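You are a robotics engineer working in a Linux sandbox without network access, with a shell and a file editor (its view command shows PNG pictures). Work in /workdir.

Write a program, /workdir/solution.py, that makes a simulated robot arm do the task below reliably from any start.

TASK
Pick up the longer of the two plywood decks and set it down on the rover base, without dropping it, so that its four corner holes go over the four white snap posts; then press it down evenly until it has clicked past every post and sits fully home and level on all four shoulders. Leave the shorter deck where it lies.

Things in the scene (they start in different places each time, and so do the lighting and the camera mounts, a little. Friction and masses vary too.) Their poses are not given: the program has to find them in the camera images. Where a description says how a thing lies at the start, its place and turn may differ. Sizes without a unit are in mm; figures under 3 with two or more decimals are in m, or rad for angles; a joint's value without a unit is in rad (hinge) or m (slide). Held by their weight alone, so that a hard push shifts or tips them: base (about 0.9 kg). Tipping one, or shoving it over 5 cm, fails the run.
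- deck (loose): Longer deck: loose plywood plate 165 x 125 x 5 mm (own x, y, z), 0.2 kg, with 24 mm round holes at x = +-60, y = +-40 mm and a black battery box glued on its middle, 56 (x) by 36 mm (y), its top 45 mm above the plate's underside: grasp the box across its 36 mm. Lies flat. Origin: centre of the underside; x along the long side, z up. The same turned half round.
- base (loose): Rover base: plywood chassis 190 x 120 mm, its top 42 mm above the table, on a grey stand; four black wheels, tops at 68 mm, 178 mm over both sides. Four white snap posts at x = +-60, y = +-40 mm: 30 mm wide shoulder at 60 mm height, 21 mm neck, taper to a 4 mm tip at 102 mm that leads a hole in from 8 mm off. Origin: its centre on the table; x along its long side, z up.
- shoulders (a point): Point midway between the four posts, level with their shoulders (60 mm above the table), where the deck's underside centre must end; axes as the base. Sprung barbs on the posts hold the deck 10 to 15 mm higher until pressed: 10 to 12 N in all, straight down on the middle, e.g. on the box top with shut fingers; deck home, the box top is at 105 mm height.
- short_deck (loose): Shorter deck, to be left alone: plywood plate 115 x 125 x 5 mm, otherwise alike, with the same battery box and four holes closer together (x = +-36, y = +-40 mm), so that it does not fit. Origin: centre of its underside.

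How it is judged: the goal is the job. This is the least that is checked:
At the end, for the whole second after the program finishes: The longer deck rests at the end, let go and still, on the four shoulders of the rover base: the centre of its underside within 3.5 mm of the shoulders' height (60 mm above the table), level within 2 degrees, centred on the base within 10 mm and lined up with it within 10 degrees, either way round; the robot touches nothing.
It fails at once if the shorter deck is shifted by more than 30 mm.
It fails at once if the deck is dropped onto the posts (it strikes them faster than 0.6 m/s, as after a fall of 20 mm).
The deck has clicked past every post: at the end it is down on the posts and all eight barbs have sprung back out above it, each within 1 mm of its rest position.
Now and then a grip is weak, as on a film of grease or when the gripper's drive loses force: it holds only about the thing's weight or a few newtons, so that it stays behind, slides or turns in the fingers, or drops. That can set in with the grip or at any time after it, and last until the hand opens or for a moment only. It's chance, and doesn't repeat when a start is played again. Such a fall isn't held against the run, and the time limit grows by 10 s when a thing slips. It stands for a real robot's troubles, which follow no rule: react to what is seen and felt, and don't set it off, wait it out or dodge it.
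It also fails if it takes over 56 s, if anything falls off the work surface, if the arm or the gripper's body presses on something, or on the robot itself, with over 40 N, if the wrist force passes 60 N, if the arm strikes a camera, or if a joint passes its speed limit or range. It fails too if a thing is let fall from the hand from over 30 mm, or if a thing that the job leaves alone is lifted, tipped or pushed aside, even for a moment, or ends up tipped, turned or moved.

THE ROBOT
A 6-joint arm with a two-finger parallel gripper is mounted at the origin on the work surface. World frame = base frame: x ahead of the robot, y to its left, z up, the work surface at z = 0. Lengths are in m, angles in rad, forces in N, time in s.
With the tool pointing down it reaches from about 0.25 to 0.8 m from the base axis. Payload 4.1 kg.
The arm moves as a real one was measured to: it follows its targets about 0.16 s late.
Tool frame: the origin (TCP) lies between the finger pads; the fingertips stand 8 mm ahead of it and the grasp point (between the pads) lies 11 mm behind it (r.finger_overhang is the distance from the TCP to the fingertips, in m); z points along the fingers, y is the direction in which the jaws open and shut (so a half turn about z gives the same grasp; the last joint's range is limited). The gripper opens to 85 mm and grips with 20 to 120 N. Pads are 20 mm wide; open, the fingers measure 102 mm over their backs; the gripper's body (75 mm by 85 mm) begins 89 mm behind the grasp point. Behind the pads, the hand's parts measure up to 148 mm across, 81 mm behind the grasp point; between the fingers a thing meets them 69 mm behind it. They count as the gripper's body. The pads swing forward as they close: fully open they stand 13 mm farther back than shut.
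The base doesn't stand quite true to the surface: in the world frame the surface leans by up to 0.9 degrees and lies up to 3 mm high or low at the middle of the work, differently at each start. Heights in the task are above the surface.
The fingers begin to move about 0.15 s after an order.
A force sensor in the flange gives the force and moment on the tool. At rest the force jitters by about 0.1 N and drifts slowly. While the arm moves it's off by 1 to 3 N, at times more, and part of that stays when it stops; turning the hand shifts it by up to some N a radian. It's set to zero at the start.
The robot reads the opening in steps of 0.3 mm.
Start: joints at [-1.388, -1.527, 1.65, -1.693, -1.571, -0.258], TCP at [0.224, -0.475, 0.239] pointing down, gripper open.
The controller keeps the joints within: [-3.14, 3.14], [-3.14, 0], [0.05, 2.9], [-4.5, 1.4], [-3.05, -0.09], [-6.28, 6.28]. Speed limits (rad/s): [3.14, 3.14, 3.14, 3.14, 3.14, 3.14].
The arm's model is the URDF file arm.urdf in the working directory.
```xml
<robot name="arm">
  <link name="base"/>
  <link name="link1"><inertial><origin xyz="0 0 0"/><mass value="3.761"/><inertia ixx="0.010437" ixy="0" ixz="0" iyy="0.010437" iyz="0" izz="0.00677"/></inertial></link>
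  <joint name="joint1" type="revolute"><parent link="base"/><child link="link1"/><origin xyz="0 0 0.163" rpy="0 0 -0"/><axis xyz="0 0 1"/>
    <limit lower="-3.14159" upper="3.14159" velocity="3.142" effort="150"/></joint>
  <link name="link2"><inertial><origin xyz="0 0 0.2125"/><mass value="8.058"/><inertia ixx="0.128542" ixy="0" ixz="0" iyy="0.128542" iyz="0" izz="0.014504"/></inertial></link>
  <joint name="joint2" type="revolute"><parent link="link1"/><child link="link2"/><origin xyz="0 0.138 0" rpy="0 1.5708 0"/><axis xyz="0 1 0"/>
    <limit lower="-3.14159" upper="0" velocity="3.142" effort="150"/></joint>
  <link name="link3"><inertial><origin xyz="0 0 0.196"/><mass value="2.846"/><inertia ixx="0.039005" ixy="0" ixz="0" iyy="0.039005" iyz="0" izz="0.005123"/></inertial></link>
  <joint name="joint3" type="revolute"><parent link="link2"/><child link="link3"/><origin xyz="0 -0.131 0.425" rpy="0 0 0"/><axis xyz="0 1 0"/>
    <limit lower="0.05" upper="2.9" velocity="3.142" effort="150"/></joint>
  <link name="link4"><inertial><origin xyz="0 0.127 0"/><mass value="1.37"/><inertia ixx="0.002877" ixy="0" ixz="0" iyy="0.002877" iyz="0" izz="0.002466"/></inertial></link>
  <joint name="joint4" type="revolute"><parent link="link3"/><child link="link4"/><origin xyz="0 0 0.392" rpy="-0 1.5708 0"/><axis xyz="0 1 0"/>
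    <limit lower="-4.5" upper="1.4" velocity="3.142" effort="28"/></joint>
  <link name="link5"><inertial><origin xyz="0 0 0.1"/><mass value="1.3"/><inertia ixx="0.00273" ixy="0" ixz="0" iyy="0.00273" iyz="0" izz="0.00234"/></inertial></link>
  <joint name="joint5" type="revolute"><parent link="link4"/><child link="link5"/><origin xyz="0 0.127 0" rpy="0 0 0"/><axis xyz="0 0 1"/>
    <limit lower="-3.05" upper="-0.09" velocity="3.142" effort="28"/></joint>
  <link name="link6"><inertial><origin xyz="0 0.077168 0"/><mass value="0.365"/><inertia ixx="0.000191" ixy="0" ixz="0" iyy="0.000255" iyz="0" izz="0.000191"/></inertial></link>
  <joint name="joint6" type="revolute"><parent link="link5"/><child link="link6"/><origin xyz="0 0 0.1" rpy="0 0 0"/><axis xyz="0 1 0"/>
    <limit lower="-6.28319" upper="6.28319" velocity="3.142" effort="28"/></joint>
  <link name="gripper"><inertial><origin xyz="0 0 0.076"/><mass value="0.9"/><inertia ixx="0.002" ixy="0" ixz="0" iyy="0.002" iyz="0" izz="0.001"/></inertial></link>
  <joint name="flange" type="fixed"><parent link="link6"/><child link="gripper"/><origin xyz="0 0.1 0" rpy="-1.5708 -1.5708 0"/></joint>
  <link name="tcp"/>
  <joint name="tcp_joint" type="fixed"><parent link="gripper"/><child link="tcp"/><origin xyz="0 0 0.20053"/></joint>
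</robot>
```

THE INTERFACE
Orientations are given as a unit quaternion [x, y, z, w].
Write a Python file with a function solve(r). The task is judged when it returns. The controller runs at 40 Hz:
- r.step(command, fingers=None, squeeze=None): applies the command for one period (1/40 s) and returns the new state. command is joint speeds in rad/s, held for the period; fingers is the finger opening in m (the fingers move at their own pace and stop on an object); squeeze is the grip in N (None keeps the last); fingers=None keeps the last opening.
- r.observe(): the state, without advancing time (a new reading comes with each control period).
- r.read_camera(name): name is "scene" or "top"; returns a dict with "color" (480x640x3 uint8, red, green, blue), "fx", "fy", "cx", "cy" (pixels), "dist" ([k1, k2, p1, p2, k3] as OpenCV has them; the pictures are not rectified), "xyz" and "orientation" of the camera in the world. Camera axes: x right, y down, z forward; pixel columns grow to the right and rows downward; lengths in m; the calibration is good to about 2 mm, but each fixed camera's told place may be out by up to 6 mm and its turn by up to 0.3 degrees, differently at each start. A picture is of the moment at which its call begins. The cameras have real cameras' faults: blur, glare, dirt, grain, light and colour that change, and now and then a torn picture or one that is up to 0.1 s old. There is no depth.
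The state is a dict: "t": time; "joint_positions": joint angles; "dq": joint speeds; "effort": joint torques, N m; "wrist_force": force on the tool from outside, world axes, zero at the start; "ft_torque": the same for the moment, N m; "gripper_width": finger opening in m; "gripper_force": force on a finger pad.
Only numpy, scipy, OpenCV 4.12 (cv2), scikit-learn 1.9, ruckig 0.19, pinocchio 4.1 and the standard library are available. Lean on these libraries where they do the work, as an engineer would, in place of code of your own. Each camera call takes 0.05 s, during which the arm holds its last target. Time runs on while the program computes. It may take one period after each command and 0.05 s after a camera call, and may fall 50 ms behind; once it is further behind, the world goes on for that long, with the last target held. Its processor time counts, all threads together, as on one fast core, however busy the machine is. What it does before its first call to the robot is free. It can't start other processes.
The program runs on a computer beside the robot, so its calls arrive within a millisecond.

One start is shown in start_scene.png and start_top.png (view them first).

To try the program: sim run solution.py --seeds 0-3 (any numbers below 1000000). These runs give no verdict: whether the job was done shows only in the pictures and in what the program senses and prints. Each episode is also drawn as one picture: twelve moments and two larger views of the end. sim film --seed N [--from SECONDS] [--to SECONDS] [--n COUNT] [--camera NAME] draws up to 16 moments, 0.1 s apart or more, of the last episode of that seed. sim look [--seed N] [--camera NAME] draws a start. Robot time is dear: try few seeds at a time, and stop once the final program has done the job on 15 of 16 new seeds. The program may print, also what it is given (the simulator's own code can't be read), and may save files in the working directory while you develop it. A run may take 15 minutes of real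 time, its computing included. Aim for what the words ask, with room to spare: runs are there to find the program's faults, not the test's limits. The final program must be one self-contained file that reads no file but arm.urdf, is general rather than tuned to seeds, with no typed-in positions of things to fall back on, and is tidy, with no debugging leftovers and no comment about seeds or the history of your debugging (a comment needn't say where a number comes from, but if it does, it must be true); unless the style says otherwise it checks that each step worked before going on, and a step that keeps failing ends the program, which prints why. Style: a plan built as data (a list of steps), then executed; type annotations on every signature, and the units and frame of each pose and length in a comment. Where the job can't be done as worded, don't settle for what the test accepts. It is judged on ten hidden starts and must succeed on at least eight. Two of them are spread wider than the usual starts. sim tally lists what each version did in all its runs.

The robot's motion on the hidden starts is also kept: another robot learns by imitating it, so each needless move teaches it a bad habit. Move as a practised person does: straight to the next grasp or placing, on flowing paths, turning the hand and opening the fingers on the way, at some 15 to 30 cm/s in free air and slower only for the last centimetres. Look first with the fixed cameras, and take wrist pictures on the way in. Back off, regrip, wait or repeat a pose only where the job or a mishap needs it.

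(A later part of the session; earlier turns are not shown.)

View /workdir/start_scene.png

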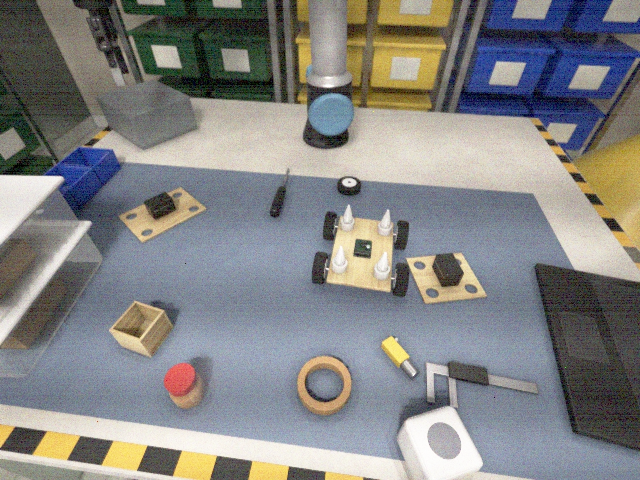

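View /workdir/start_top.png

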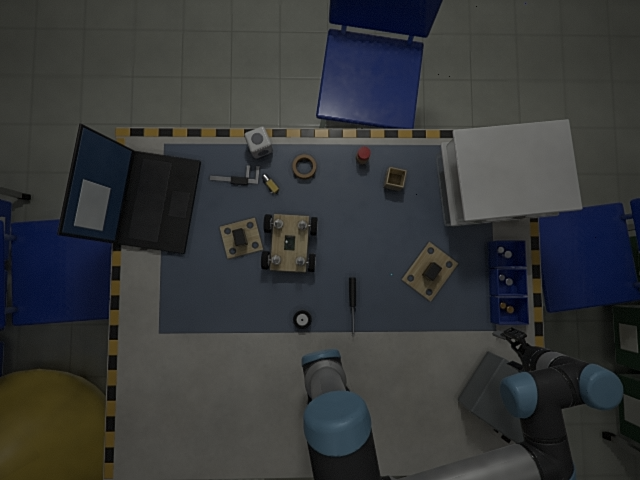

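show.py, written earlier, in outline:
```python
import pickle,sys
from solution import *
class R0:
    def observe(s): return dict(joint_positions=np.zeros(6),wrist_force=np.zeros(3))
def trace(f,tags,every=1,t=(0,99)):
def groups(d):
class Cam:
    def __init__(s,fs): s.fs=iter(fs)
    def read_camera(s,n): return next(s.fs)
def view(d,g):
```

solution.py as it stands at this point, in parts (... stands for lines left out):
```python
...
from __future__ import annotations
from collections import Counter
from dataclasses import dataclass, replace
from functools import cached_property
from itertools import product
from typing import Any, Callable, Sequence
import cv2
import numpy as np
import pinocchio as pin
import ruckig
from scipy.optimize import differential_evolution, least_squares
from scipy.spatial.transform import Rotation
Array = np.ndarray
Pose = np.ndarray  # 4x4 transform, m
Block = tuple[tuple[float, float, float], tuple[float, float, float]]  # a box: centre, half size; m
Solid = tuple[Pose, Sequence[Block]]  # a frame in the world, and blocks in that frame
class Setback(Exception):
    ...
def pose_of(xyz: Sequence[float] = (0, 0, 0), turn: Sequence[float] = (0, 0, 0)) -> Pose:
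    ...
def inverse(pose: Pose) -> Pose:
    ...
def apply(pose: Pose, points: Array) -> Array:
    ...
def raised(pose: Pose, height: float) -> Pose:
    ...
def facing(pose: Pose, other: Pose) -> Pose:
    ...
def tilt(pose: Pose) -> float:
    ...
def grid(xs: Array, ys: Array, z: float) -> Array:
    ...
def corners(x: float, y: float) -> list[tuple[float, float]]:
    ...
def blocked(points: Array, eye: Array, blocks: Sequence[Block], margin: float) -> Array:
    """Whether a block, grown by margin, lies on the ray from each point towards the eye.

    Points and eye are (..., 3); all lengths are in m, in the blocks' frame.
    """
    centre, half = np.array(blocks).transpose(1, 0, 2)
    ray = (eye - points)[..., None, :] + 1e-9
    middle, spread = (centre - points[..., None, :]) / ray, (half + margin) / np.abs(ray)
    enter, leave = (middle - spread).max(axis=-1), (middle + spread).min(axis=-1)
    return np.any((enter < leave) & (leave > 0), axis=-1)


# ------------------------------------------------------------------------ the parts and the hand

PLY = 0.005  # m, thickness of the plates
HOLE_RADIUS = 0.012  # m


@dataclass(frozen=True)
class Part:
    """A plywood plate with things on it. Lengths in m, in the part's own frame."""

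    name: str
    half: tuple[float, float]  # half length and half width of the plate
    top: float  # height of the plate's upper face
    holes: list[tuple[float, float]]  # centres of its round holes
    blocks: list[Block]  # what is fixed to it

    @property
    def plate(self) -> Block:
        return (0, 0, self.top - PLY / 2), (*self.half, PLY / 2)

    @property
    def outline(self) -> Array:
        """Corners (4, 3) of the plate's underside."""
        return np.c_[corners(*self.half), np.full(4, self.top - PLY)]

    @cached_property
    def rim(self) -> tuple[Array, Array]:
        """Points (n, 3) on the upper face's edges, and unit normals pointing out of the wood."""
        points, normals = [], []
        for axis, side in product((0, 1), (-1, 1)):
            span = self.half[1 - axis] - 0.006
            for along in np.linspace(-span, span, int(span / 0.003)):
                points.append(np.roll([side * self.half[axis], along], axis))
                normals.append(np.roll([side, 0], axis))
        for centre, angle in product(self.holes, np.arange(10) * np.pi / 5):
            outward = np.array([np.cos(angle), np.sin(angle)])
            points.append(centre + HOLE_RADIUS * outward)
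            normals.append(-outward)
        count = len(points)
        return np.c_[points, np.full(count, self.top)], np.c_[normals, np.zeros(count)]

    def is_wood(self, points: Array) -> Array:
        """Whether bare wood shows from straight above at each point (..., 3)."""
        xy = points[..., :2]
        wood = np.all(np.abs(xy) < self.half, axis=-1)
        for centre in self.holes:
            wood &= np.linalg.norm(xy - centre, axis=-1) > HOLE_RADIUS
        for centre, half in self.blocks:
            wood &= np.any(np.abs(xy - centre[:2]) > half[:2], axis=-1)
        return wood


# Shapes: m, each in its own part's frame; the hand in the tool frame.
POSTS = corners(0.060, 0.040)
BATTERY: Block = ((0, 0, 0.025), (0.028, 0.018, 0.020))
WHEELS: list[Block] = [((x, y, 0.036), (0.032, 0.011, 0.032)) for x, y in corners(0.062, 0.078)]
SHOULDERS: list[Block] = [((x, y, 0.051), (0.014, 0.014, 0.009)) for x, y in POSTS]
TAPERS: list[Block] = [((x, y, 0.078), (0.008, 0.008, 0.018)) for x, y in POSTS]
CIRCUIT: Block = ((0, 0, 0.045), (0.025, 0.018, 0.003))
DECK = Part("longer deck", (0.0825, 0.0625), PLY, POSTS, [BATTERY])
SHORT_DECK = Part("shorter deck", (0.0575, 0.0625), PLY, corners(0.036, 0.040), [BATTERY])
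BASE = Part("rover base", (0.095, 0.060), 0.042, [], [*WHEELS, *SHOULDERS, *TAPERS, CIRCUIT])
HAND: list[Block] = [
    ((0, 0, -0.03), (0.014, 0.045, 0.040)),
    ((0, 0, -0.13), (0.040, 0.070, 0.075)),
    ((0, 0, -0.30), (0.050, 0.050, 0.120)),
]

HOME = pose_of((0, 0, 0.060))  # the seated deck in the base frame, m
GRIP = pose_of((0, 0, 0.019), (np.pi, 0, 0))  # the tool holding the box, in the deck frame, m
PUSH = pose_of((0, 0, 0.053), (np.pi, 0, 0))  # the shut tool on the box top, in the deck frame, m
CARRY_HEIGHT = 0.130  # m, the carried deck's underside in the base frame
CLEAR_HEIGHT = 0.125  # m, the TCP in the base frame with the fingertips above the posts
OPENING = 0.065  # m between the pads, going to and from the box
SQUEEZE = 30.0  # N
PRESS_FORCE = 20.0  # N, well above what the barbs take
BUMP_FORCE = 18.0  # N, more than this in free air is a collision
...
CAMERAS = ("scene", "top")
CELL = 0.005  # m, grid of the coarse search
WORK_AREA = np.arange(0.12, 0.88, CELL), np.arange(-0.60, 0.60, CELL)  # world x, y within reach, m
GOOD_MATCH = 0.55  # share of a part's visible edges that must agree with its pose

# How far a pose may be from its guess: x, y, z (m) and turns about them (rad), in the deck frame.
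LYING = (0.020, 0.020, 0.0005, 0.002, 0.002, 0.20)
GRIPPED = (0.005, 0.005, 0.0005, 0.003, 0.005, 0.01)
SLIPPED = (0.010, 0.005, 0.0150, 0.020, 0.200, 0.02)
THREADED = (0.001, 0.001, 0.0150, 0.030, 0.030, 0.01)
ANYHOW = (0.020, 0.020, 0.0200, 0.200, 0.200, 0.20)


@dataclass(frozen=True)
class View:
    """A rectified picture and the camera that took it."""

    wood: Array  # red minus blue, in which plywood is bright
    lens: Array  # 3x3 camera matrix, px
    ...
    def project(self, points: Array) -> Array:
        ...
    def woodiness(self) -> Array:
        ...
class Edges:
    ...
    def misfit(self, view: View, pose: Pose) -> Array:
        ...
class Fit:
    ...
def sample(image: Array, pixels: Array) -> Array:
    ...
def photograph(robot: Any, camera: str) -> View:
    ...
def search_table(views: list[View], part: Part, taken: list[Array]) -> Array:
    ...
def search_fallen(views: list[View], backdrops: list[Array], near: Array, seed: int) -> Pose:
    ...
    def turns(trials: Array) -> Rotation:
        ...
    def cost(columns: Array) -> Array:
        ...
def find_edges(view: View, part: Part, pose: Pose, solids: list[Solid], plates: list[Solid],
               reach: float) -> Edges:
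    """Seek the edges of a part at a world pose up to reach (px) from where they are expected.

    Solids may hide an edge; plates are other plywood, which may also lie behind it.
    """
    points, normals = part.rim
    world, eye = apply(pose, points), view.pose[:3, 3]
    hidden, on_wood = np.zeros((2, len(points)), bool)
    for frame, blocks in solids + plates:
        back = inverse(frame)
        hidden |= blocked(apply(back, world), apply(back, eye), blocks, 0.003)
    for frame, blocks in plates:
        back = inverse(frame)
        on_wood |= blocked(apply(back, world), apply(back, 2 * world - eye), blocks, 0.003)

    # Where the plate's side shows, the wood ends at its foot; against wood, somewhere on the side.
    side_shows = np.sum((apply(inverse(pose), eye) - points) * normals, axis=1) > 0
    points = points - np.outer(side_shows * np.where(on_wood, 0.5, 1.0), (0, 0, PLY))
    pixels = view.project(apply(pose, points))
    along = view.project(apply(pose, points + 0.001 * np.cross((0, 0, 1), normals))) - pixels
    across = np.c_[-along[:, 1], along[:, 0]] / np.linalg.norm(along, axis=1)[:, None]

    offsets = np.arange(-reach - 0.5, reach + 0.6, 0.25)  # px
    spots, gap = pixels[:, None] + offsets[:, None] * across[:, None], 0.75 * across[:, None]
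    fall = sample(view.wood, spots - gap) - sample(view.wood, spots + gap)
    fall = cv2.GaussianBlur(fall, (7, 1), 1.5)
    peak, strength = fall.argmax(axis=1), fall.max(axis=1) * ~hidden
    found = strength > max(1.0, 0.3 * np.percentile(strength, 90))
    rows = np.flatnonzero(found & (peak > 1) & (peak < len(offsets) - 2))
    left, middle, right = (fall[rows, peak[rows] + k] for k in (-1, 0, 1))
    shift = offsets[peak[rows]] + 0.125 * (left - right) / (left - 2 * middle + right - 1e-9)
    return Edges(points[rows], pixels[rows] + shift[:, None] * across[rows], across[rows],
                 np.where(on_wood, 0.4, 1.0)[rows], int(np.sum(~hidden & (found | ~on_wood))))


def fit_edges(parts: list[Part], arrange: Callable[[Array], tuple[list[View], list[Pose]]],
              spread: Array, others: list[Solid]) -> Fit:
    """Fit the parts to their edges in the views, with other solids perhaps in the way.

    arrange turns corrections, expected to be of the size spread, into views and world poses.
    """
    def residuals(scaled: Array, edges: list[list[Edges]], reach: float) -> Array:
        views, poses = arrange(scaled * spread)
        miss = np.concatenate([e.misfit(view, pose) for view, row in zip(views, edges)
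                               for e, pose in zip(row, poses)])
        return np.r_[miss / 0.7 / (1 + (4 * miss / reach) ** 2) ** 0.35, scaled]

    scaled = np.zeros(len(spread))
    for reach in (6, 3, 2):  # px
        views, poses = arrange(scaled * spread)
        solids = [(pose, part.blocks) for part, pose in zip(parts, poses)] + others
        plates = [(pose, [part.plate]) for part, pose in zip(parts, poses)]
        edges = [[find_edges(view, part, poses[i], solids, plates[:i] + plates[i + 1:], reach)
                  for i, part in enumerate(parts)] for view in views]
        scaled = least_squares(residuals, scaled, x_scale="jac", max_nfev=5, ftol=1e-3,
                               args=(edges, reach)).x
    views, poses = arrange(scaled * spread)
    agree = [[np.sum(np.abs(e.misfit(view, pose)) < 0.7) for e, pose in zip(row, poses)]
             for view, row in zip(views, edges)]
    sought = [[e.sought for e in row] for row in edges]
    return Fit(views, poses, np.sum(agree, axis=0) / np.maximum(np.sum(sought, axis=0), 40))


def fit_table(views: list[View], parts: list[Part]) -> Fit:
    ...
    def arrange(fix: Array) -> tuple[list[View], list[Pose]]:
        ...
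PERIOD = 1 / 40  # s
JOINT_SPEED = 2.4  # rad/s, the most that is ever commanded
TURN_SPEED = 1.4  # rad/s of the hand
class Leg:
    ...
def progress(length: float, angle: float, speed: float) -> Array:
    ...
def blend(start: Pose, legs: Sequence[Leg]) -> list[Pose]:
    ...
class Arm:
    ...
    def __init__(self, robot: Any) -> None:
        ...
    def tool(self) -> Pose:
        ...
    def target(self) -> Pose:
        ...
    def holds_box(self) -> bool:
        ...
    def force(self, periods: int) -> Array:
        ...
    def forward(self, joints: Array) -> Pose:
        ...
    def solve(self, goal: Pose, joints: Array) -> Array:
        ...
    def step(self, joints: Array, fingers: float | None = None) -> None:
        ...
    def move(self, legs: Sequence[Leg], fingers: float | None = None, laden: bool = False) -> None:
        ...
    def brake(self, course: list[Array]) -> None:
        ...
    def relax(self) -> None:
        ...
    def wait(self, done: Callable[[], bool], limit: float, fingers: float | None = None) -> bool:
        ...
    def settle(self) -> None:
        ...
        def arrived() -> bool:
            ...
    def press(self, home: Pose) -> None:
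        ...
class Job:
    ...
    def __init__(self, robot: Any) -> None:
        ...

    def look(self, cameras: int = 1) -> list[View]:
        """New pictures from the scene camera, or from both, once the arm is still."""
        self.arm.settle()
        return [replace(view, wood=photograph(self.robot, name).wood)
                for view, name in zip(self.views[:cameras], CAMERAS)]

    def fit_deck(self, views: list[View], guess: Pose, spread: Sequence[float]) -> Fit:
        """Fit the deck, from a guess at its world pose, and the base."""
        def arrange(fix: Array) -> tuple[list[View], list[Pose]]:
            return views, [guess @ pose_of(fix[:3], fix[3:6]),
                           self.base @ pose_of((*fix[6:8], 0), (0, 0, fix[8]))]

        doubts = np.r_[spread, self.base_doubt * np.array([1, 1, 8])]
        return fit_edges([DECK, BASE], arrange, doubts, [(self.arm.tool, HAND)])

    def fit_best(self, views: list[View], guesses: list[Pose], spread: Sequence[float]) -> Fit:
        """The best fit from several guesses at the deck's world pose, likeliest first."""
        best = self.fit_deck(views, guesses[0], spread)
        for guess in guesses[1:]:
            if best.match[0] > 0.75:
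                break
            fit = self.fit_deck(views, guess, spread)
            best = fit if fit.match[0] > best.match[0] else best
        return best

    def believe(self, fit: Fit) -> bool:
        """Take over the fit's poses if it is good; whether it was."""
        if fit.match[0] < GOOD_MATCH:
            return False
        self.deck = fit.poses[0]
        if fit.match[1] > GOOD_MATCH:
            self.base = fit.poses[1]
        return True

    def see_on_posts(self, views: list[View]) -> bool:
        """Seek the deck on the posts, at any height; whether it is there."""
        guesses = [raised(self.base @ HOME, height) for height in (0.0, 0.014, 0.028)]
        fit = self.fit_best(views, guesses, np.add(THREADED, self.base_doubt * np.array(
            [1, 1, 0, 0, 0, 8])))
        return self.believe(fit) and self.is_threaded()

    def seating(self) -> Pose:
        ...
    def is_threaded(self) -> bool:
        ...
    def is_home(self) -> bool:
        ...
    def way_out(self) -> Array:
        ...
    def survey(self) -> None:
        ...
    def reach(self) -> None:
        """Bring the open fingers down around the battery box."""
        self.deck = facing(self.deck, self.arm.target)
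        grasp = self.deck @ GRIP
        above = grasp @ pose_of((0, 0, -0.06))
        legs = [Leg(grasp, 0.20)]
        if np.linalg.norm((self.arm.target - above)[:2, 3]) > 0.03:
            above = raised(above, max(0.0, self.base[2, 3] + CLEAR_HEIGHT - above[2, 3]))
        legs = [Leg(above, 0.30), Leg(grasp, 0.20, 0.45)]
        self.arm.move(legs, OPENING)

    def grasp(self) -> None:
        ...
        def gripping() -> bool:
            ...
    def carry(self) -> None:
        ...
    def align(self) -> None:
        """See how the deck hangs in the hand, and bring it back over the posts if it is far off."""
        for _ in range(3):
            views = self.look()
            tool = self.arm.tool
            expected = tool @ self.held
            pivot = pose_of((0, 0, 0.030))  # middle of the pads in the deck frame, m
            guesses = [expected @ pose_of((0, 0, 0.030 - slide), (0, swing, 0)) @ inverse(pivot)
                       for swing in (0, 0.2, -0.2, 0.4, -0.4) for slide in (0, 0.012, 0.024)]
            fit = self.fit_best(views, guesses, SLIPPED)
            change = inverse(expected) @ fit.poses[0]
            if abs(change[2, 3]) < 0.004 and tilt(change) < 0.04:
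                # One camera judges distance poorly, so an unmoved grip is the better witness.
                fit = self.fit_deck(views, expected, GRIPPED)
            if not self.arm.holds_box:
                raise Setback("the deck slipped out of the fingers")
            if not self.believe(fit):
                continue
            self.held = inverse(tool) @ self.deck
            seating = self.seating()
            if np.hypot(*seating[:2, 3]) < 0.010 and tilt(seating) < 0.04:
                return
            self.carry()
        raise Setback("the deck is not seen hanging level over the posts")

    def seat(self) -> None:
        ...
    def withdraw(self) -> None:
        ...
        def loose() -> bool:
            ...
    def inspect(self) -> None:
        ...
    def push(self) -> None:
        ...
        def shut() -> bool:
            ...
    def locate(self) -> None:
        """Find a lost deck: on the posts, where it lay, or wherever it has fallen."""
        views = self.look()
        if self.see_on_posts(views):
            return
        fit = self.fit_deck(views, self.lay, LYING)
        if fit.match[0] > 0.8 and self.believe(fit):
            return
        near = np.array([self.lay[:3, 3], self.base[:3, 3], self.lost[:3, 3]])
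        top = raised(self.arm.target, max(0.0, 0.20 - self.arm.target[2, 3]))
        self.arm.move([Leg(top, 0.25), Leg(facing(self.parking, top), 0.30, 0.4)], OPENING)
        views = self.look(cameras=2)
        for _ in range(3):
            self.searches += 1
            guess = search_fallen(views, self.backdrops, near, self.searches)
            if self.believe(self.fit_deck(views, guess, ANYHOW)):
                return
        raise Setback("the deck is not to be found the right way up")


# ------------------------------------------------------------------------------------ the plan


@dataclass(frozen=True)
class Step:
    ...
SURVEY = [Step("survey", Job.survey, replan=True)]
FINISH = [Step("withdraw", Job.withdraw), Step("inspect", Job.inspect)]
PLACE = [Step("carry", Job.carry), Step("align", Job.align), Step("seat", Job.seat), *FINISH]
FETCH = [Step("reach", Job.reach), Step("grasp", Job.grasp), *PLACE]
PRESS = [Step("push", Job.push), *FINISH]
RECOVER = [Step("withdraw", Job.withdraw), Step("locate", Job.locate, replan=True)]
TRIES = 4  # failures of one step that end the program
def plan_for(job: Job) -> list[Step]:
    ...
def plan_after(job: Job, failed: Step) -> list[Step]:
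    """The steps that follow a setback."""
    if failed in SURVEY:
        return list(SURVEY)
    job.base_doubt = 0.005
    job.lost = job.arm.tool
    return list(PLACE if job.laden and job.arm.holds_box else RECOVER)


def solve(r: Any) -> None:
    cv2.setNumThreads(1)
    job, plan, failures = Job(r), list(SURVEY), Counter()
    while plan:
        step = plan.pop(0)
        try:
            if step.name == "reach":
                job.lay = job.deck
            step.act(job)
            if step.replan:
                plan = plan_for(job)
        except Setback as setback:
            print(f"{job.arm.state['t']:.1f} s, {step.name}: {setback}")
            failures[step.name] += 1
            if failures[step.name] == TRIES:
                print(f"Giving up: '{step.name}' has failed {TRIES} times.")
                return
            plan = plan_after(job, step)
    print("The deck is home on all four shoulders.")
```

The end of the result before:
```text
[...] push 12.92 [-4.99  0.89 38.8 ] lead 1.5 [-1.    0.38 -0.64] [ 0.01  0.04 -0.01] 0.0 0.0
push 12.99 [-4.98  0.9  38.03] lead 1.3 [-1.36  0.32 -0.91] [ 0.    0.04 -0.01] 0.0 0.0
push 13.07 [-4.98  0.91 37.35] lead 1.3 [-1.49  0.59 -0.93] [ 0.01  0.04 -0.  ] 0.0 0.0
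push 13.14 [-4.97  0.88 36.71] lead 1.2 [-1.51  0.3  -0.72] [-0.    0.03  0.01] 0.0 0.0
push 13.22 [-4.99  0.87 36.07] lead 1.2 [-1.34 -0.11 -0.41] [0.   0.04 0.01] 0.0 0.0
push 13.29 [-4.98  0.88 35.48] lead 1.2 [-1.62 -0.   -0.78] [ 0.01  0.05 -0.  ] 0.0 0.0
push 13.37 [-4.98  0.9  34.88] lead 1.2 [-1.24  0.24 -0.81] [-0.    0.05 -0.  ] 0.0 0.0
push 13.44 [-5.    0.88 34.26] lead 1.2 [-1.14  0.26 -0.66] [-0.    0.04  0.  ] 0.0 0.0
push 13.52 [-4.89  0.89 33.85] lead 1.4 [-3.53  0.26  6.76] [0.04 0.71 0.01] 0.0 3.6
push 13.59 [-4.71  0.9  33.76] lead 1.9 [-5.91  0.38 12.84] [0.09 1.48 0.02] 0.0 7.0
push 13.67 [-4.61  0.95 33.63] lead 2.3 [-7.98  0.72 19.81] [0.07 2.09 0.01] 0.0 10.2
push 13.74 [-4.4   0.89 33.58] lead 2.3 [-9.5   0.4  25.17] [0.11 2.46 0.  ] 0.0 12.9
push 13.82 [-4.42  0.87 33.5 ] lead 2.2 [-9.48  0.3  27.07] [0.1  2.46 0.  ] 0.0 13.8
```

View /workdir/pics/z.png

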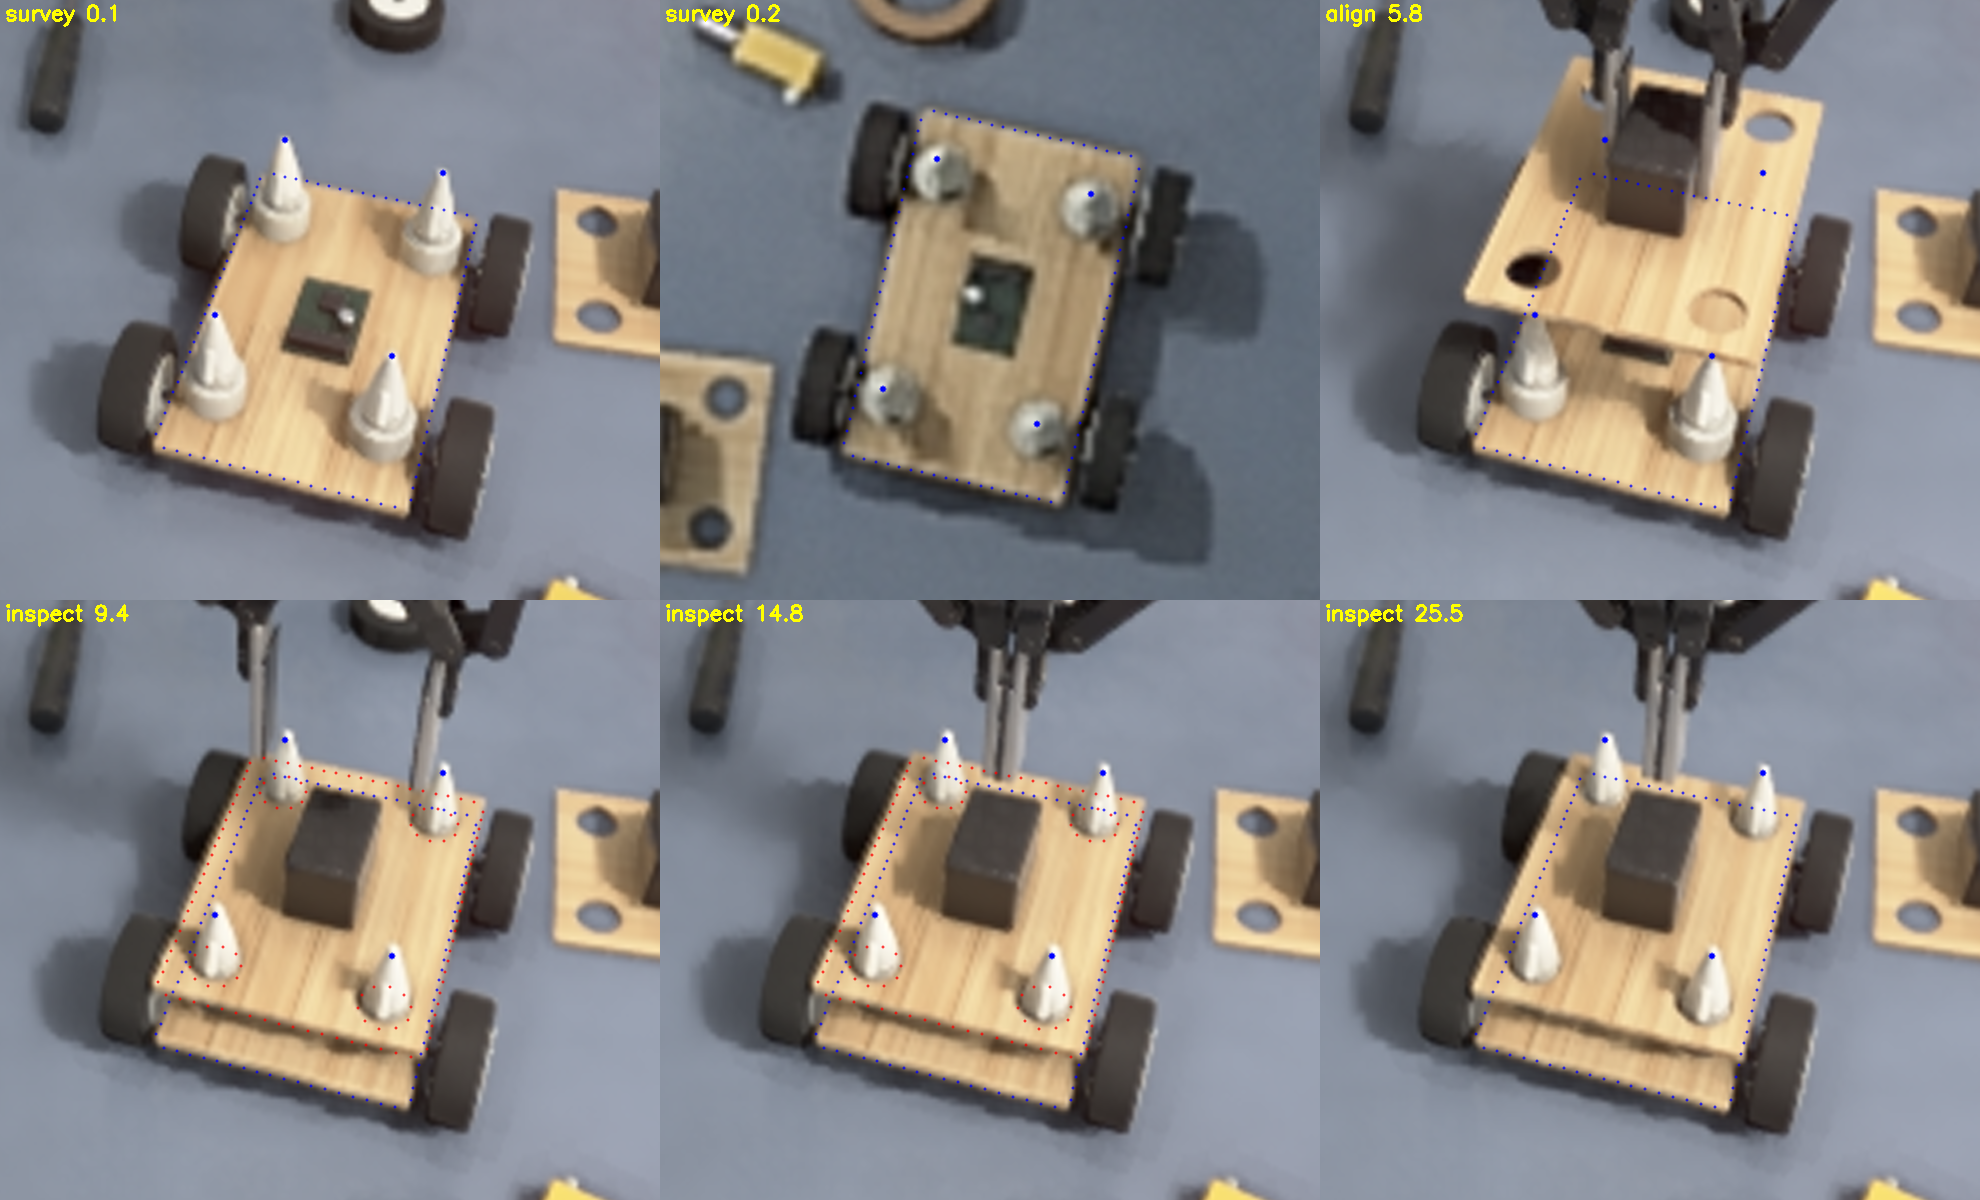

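```bash
cd /workdir; cat > t4.py <<'E'
from show import *
import glob,solution
T=[]
for f in sorted(glob.glob('data/r_a*')):
    d=pickle.load(open(f,'rb')); G=groups(d); K=d['known']; b=K[0][1]['base']
    for gi,name in ((2,'align'),(3,'inspect')):
        g=G[gi]; v=view(d,g); tool=[k for k in K if k[0]==name][0][2]
        guess=tool@inverse(GRIP) if gi==2 else b@HOME
        sp=np.r_[GRIPPED,[.0002,.0002,.001] if gi==2 else [.005,.005,.03]]
        fit=fit_edges([DECK,BASE],lambda x:([v],[guess@pose_of(x[:3],x[3:6]),b@pose_of((*x[6:8],0),(0,0,x[8]))]),sp,[(tool,HAND)])
        print(f,name,v.swell,(fit.poses[0]-guess)[:3,3]*1e3,(fit.poses[1]-b)[:3,3]*1e3,fit.match)
        k=5; im=cv2.resize(np.clip(v.wood*1.8+60,0,255).astype(np.uint8),None,fx=k,fy=k,interpolation=cv2.INTER_CUBIC); im=np.dstack([im]*3)
        P=lambda p:tuple(((p+.5)*k-.5).round().astype(int).tolist())
        parts=[DECK,BASE]; solids=[(p,q.blocks) for q,p in zip(parts,fit.poses)]+[(tool,HAND)]
        for i in (0,1):
            e=find_edges(v,parts[i],fit.poses[i],solids,[(fit.poses[1-i],[parts[1-i].plate])],2)
            m=e.misfit(v,fit.poses[i])/e.weights
            for p,n,mm,w in zip(e.pixels,e.normals,m,e.weights):
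                cv2.circle(im,P(p),2,(0,0,255) if w<1 else (255,0,0) if i else (0,160,0),-1); cv2.line(im,P(p),P(p-5*mm*n),(0,255,255))
        T.append(cv2.getRectSubPix(im,(660,760),tuple(map(float,P(v.project(b[:3,3]+[0,0,.08]))))))
cv2.imwrite('pics/z.png',np.vstack([np.hstack(T[0::2]),np.hstack(T[1::2])]))
E
python t4.py
```

View /workdir/pics/z.png

```text
data/r_a_52465.pkl align -0.16194738371405296 [-2.53  3.28  0.02] [ 0.12 -0.03 -0.  ] [0.97 0.42]
data/r_a_52465.pkl inspect -0.16194738371405296 [0.64 0.48 0.12] [ 1.73 -0.53 -0.01] [0.94 0.57]
data/r_a_55636.pkl align -0.018083293333382048 [1.56 1.16 0.09] [ 0.08 -0.01  0.  ] [0.98 1.  ]
data/r_a_55636.pkl inspect -0.018083293333382048 [-0.17 -0.92  0.12] [-0.56  0.06  0.  ] [1.   0.57]
data/r_a_56159.pkl align -0.03727935970008868 [ 1.44 -0.88  0.15] [ 0.07 -0.02  0.  ] [0.97 0.82]
data/r_a_56159.pkl inspect -0.03727935970008868 [-4.04 -0.54  0.08] [-3.83  1.18 -0.04] [0.91 0.6 ]
```

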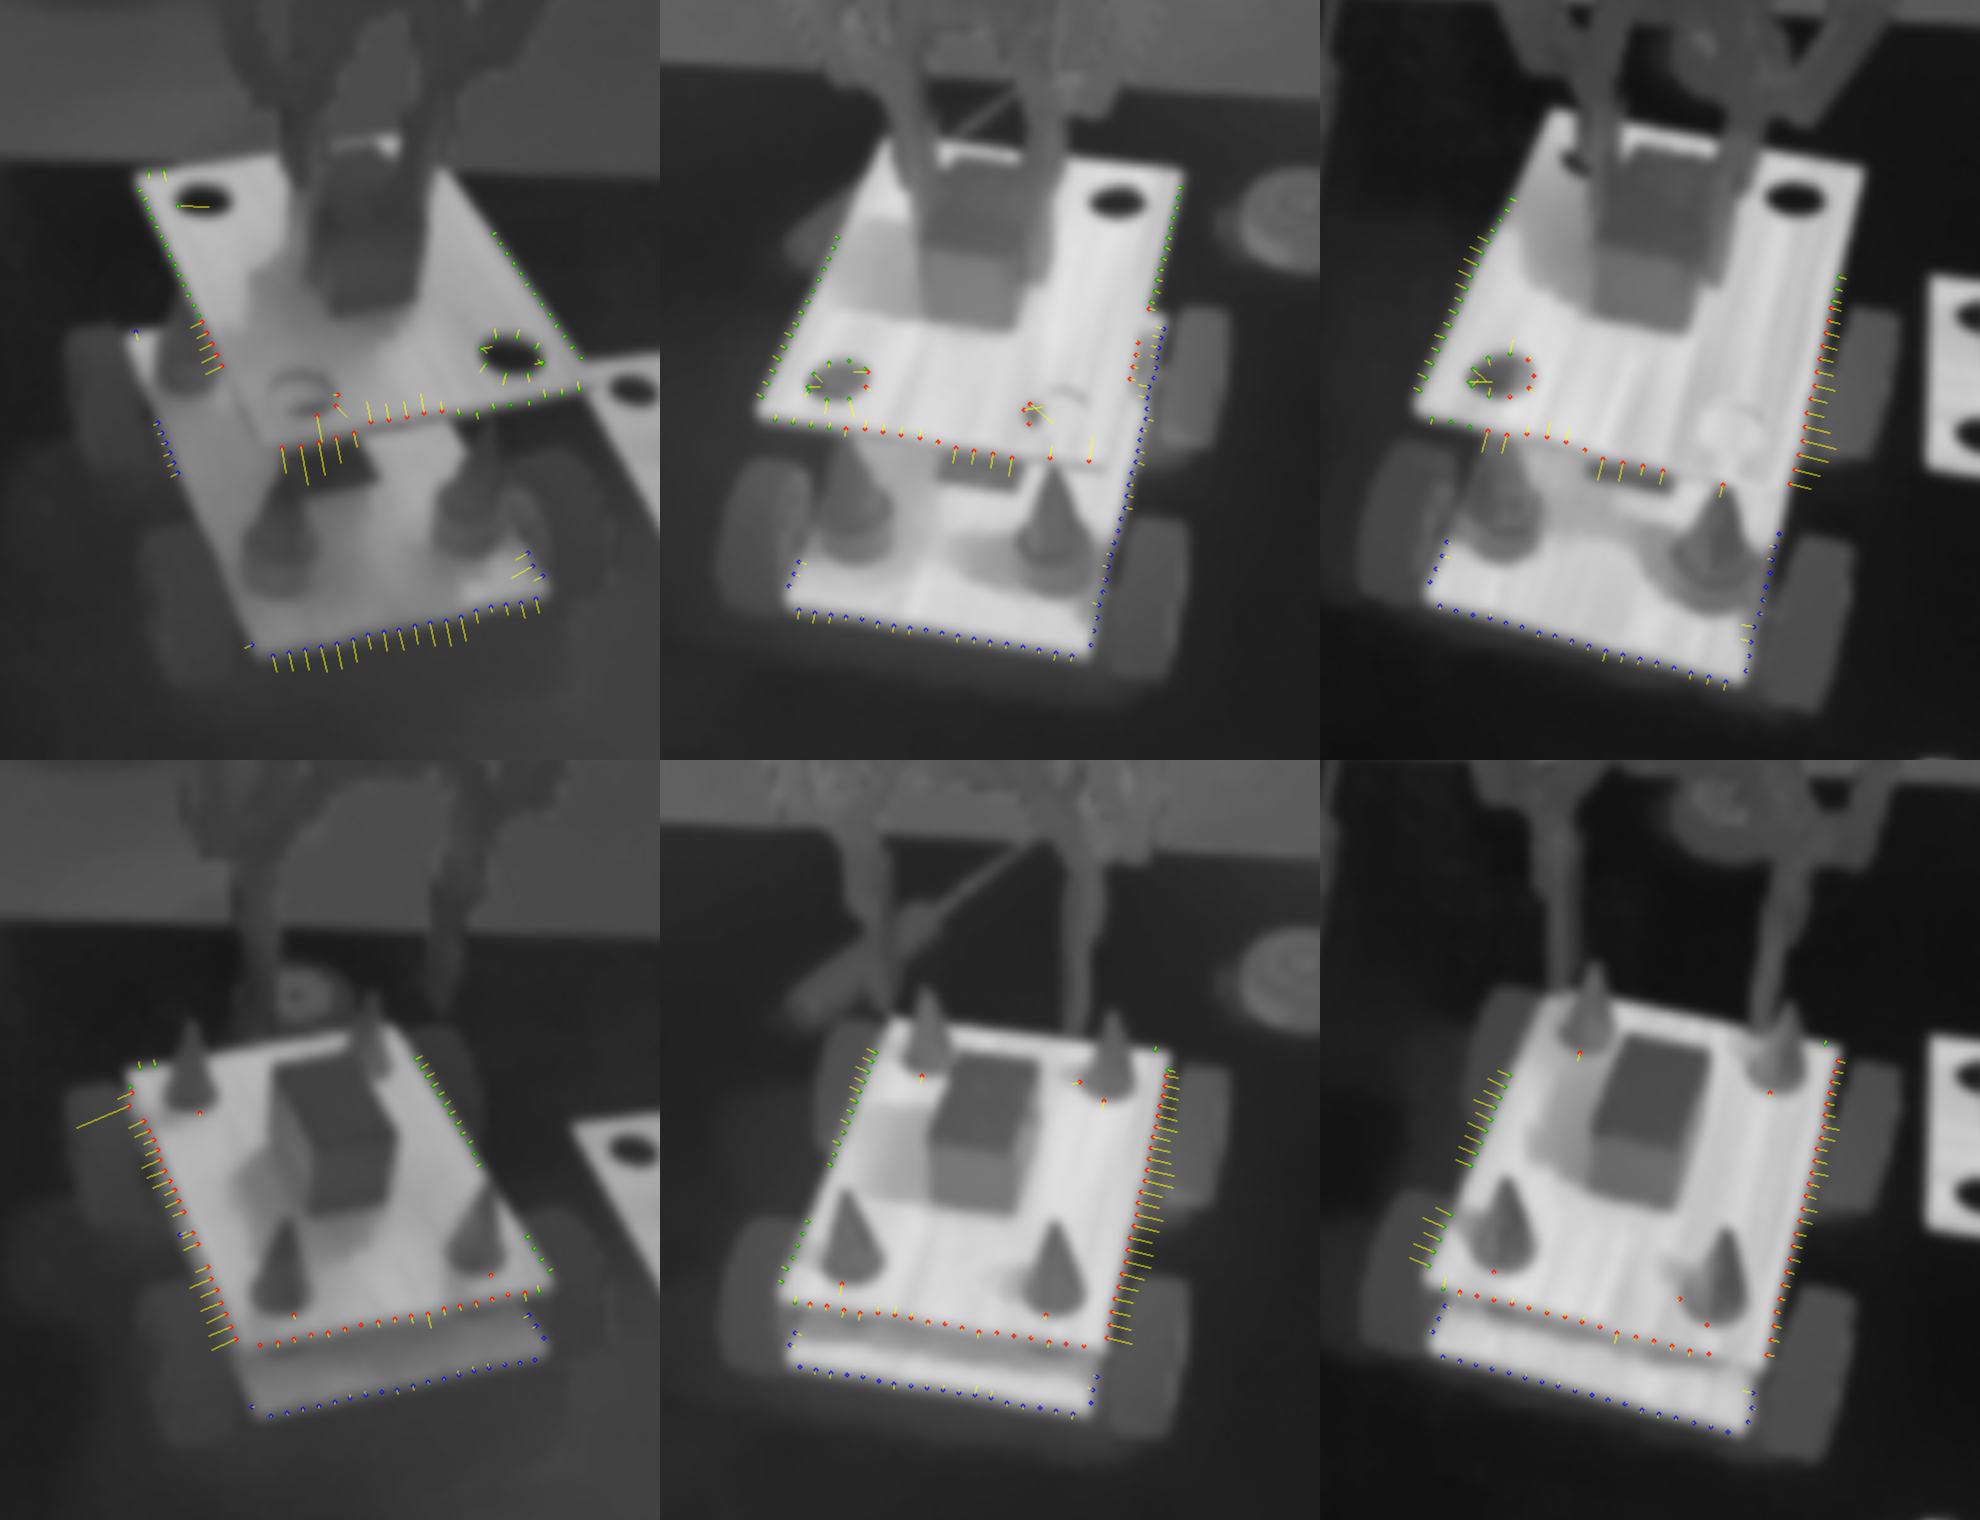

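```bash
cd /workdir; python - <<'E'
import re
s=open('solution.py').read()
def rep(a,b):
    global s
    assert s.count(a)==1,a
    s=s.replace(a,b)
rep('''    ((0, 0, -0.03), (0.014, 0.045, 0.040)),
    ((0, 0, -0.13), (0.040, 0.070, 0.075)),
    ((0, 0, -0.30), (0.050, 0.050, 0.120)),
''','''    ((0, 0, -0.025), (0.010, 0.028, 0.033)),
    ((0, 0, -0.085), (0.014, 0.055, 0.027)),
    ((0, 0, -0.250), (0.036, 0.040, 0.150)),
''')
rep('''    for frame, blocks in plates:
        back = inverse(frame)
        on_wood |= blocked(apply(back, world), apply(back, 2 * world - eye), blocks, 0.003)
''','''    for frame, blocks in plates:
        onward = apply(inverse(frame), world), apply(inverse(frame), 2 * world - eye)
        inside = blocked(*onward, [(c, (x - 0.005, y - 0.005, z)) for c, (x, y, z) in blocks], 0.0)
        on_wood |= inside
        hidden |= blocked(*onward, blocks, 0.003) & ~inside  # too near the other's edge to tell
''')
rep("np.where(on_wood, 0.4, 1.0)","np.where(on_wood, 0.3, 1.0)")
rep("axis=0), 40))","axis=0), 25))")
rep("SLIPPED = (0.010, 0.005, 0.0150,","SLIPPED = (0.003, 0.004, 0.0150,")
rep('''    def fit_deck(self, views: list[View], guess: Pose, spread: Sequence[float]) -> Fit:
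        """Fit the deck, from a guess at its world pose, and the base."""
        def arrange(fix: Array) -> tuple[list[View], list[Pose]]:
            return views, [guess @ pose_of(fix[:3], fix[3:6]),
                           self.base @ pose_of((*fix[6:8], 0), (0, 0, fix[8]))]
''','''    def fit_deck(self, views: list[View], guess: Pose, spread: Sequence[float]) -> Fit:
        """Fit the deck, from a guess at its world pose, and the base, which a threaded deck rides."""
        on_base = inverse(self.base) @ guess

        def arrange(fix: Array) -> tuple[list[View], list[Pose]]:
            base = self.base @ pose_of((*fix[6:8], 0), (0, 0, fix[8]))
            deck = base @ on_base if spread is THREADED else guess
            return views, [deck @ pose_of(fix[:3], fix[3:6]), base]
''')
rep('''        fit = self.fit_best(views, guesses, np.add(THREADED, self.base_doubt * np.array(
            [1, 1, 0, 0, 0, 8])))
        return self.believe(fit) and self.is_threaded()''','''        self.base_doubt = NUDGE
        fit = self.fit_best(views, guesses, THREADED)
        return fit.match.min() > GOOD_MATCH and self.believe(fit) and self.is_threaded()''')
rep("job.base_doubt = 0.005","job.base_doubt = NUDGE")
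rep("ANYHOW = (0.020, 0.020, 0.0200, 0.200, 0.200, 0.20)\n","ANYHOW = (0.020, 0.020, 0.0200, 0.200, 0.200, 0.20)\nNUDGE = 0.005  # m by which a touch may have moved the base\n")
a=s.index("        for _ in range(3):\n            views = self.look()\n            tool"); b=s.index("    def seat(")
s=s[:a]+'''        for _ in range(3):
            fit = self.fit_held(self.look())
            if not self.arm.holds_box:
                raise Setback("the deck slipped out of the fingers")
            if not self.believe(fit):
                raise Setback("the deck is not to be seen in the hand")
            self.held = inverse(self.arm.tool) @ self.deck
            seating = self.seating()
            if np.hypot(*seating[:2, 3]) < 0.010 and tilt(seating) < 0.04:
                return
            self.carry()
        raise Setback("the deck keeps shifting in the fingers")

'''+s[b:]
rep('''    def believe(''','''    def fit_held(self, views: list[View]) -> Fit:
        """Fit the deck in the hand.

        One camera judges distance poorly, so the grip is taken to have held unless the picture
        says otherwise: a deck that has slid down seems to have come towards the camera.
        """
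        expected = self.arm.tool @ self.held
        fit = self.fit_deck(views, expected, GRIPPED)
        towards = (views[0].pose - expected)[:2, 3]
        come = (fit.poses[0] - expected)[:2, 3] @ towards / np.linalg.norm(towards)  # m
        if fit.match[0] > 0.8 and come < 0.005:
            return fit
        pads = pose_of((0, 0, 0.030))  # what it would swing about, in the deck frame, m
        guesses = [expected @ pads @ pose_of((0, 0, -slide), (0, swing, 0)) @ inverse(pads)
                   for swing in (0, 0.2, -0.2, 0.4, -0.4) for slide in (0, 0.012, 0.024)]
        return self.fit_best(views, guesses, SLIPPED)

    def believe(''')
rep('''        self.deck = facing(self.deck, self.arm.target)
''','''        self.lay = self.deck = facing(self.deck, self.arm.target)
''')
rep('''        legs = [Leg(grasp, 0.20)]
''','')
rep('''            if step.name == "reach":
                job.lay = job.deck
''','')
rep("if best.match[0] > 0.75:","if best.match[0] > 0.85:")
open('solution.py','w').write(s)
E
cat > t5.py <<'E'
from show import *
import glob,sys
def mkjob(d,tool,K):
    j=Job(R0()); j.base=K['base']; j.deck=K['deck']; j.held=inverse(GRIP)
    j.arm=type('A',(),dict(tool=tool))(); return j
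if __name__=='__main__':
  for f in sorted(glob.glob(sys.argv[1])):
    d=pickle.load(open(f,'rb')); G=groups(d); K=d['known']
    g=[g for g in G if g[0]=='align']
    if g:
        tool=[k for k in K if k[0]=='align'][0][2]; j=mkjob(d,tool,K[0][1]); v=[view(d,g[0])]; e=tool@j.held
        a=j.fit_deck(v,e,GRIPPED); b=j.fit_deck(v,e,SLIPPED); c=j.fit_deck(v,e,ANYHOW)
        print(f,*[('%s %s'%((x.poses[0]-e)[:3,3]*1e3,x.match[0].round(2))) for x in (a,b,c)])
        for s in (.004,.008,.02):
            j.held=inverse(tool)@raised(e,s); x=j.fit_held(v); print('     slide',s,(x.poses[0]-a.poses[0])[:3,3]*1e3,x.match[0].round(2),end='')
        print()
    g=[g for g in G if g[0]=='inspect']
    if g:
        tool=[k for k in K if k[0]=='inspect'][0][2]; j=mkjob(d,tool,K[0][1])
        ok=j.see_on_posts([view(d,g[0])]); S=j.seating(); print('     inspect',ok,S[:3,3]*1e3,np.degrees(tilt(S)).round(1),(j.base-K[0][1]['base'])[:3,3]*1e3)
E
python t5.py 'data/r_a*'
```

```text
data/r_a_52465.pkl [-2.43  3.38  0.02] 0.98 [-2.21  3.27  0.16] 0.94 [-5.95  3.74 -2.66] 0.95
     slide 0.004 [ 4.2  -0.9   3.68] 0.94     slide 0.008 [ 0.37 -0.12  0.26] 0.94     slide 0.02 [ 0.3  -0.11  0.19] 0.95
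     inspect True [0.14 0.17 1.71] 0.9 [ 1.71 -0.37 -0.01]
data/r_a_55636.pkl [1.79 1.02 0.1 ] 0.99 [2.06 1.19 0.37] 0.99 [3.19 1.43 1.34] 0.96
     slide 0.004 [0.34 0.18 0.35] 0.99     slide 0.008 [0.46 0.21 0.45] 0.99     slide 0.02 [0.43 0.21 0.46] 0.99
     inspect True [-0.19  0.42  0.09] 0.6 [-0.63 -0.68 -0.01]
data/r_a_56159.pkl [ 1.5  -0.89  0.12] 0.97 [ 2.13 -0.87  0.88] 0.97 [ 3.64 -0.9   2.29] 0.97
     slide 0.004 [3.22 0.1  3.77] 0.97     slide 0.008 [0.78 0.02 0.92] 0.97     slide 0.02 [1.36 0.05 1.58] 0.89
     inspect True [-0.4   1.12  1.47] 0.7 [-4.02 -0.1  -0.04]
```

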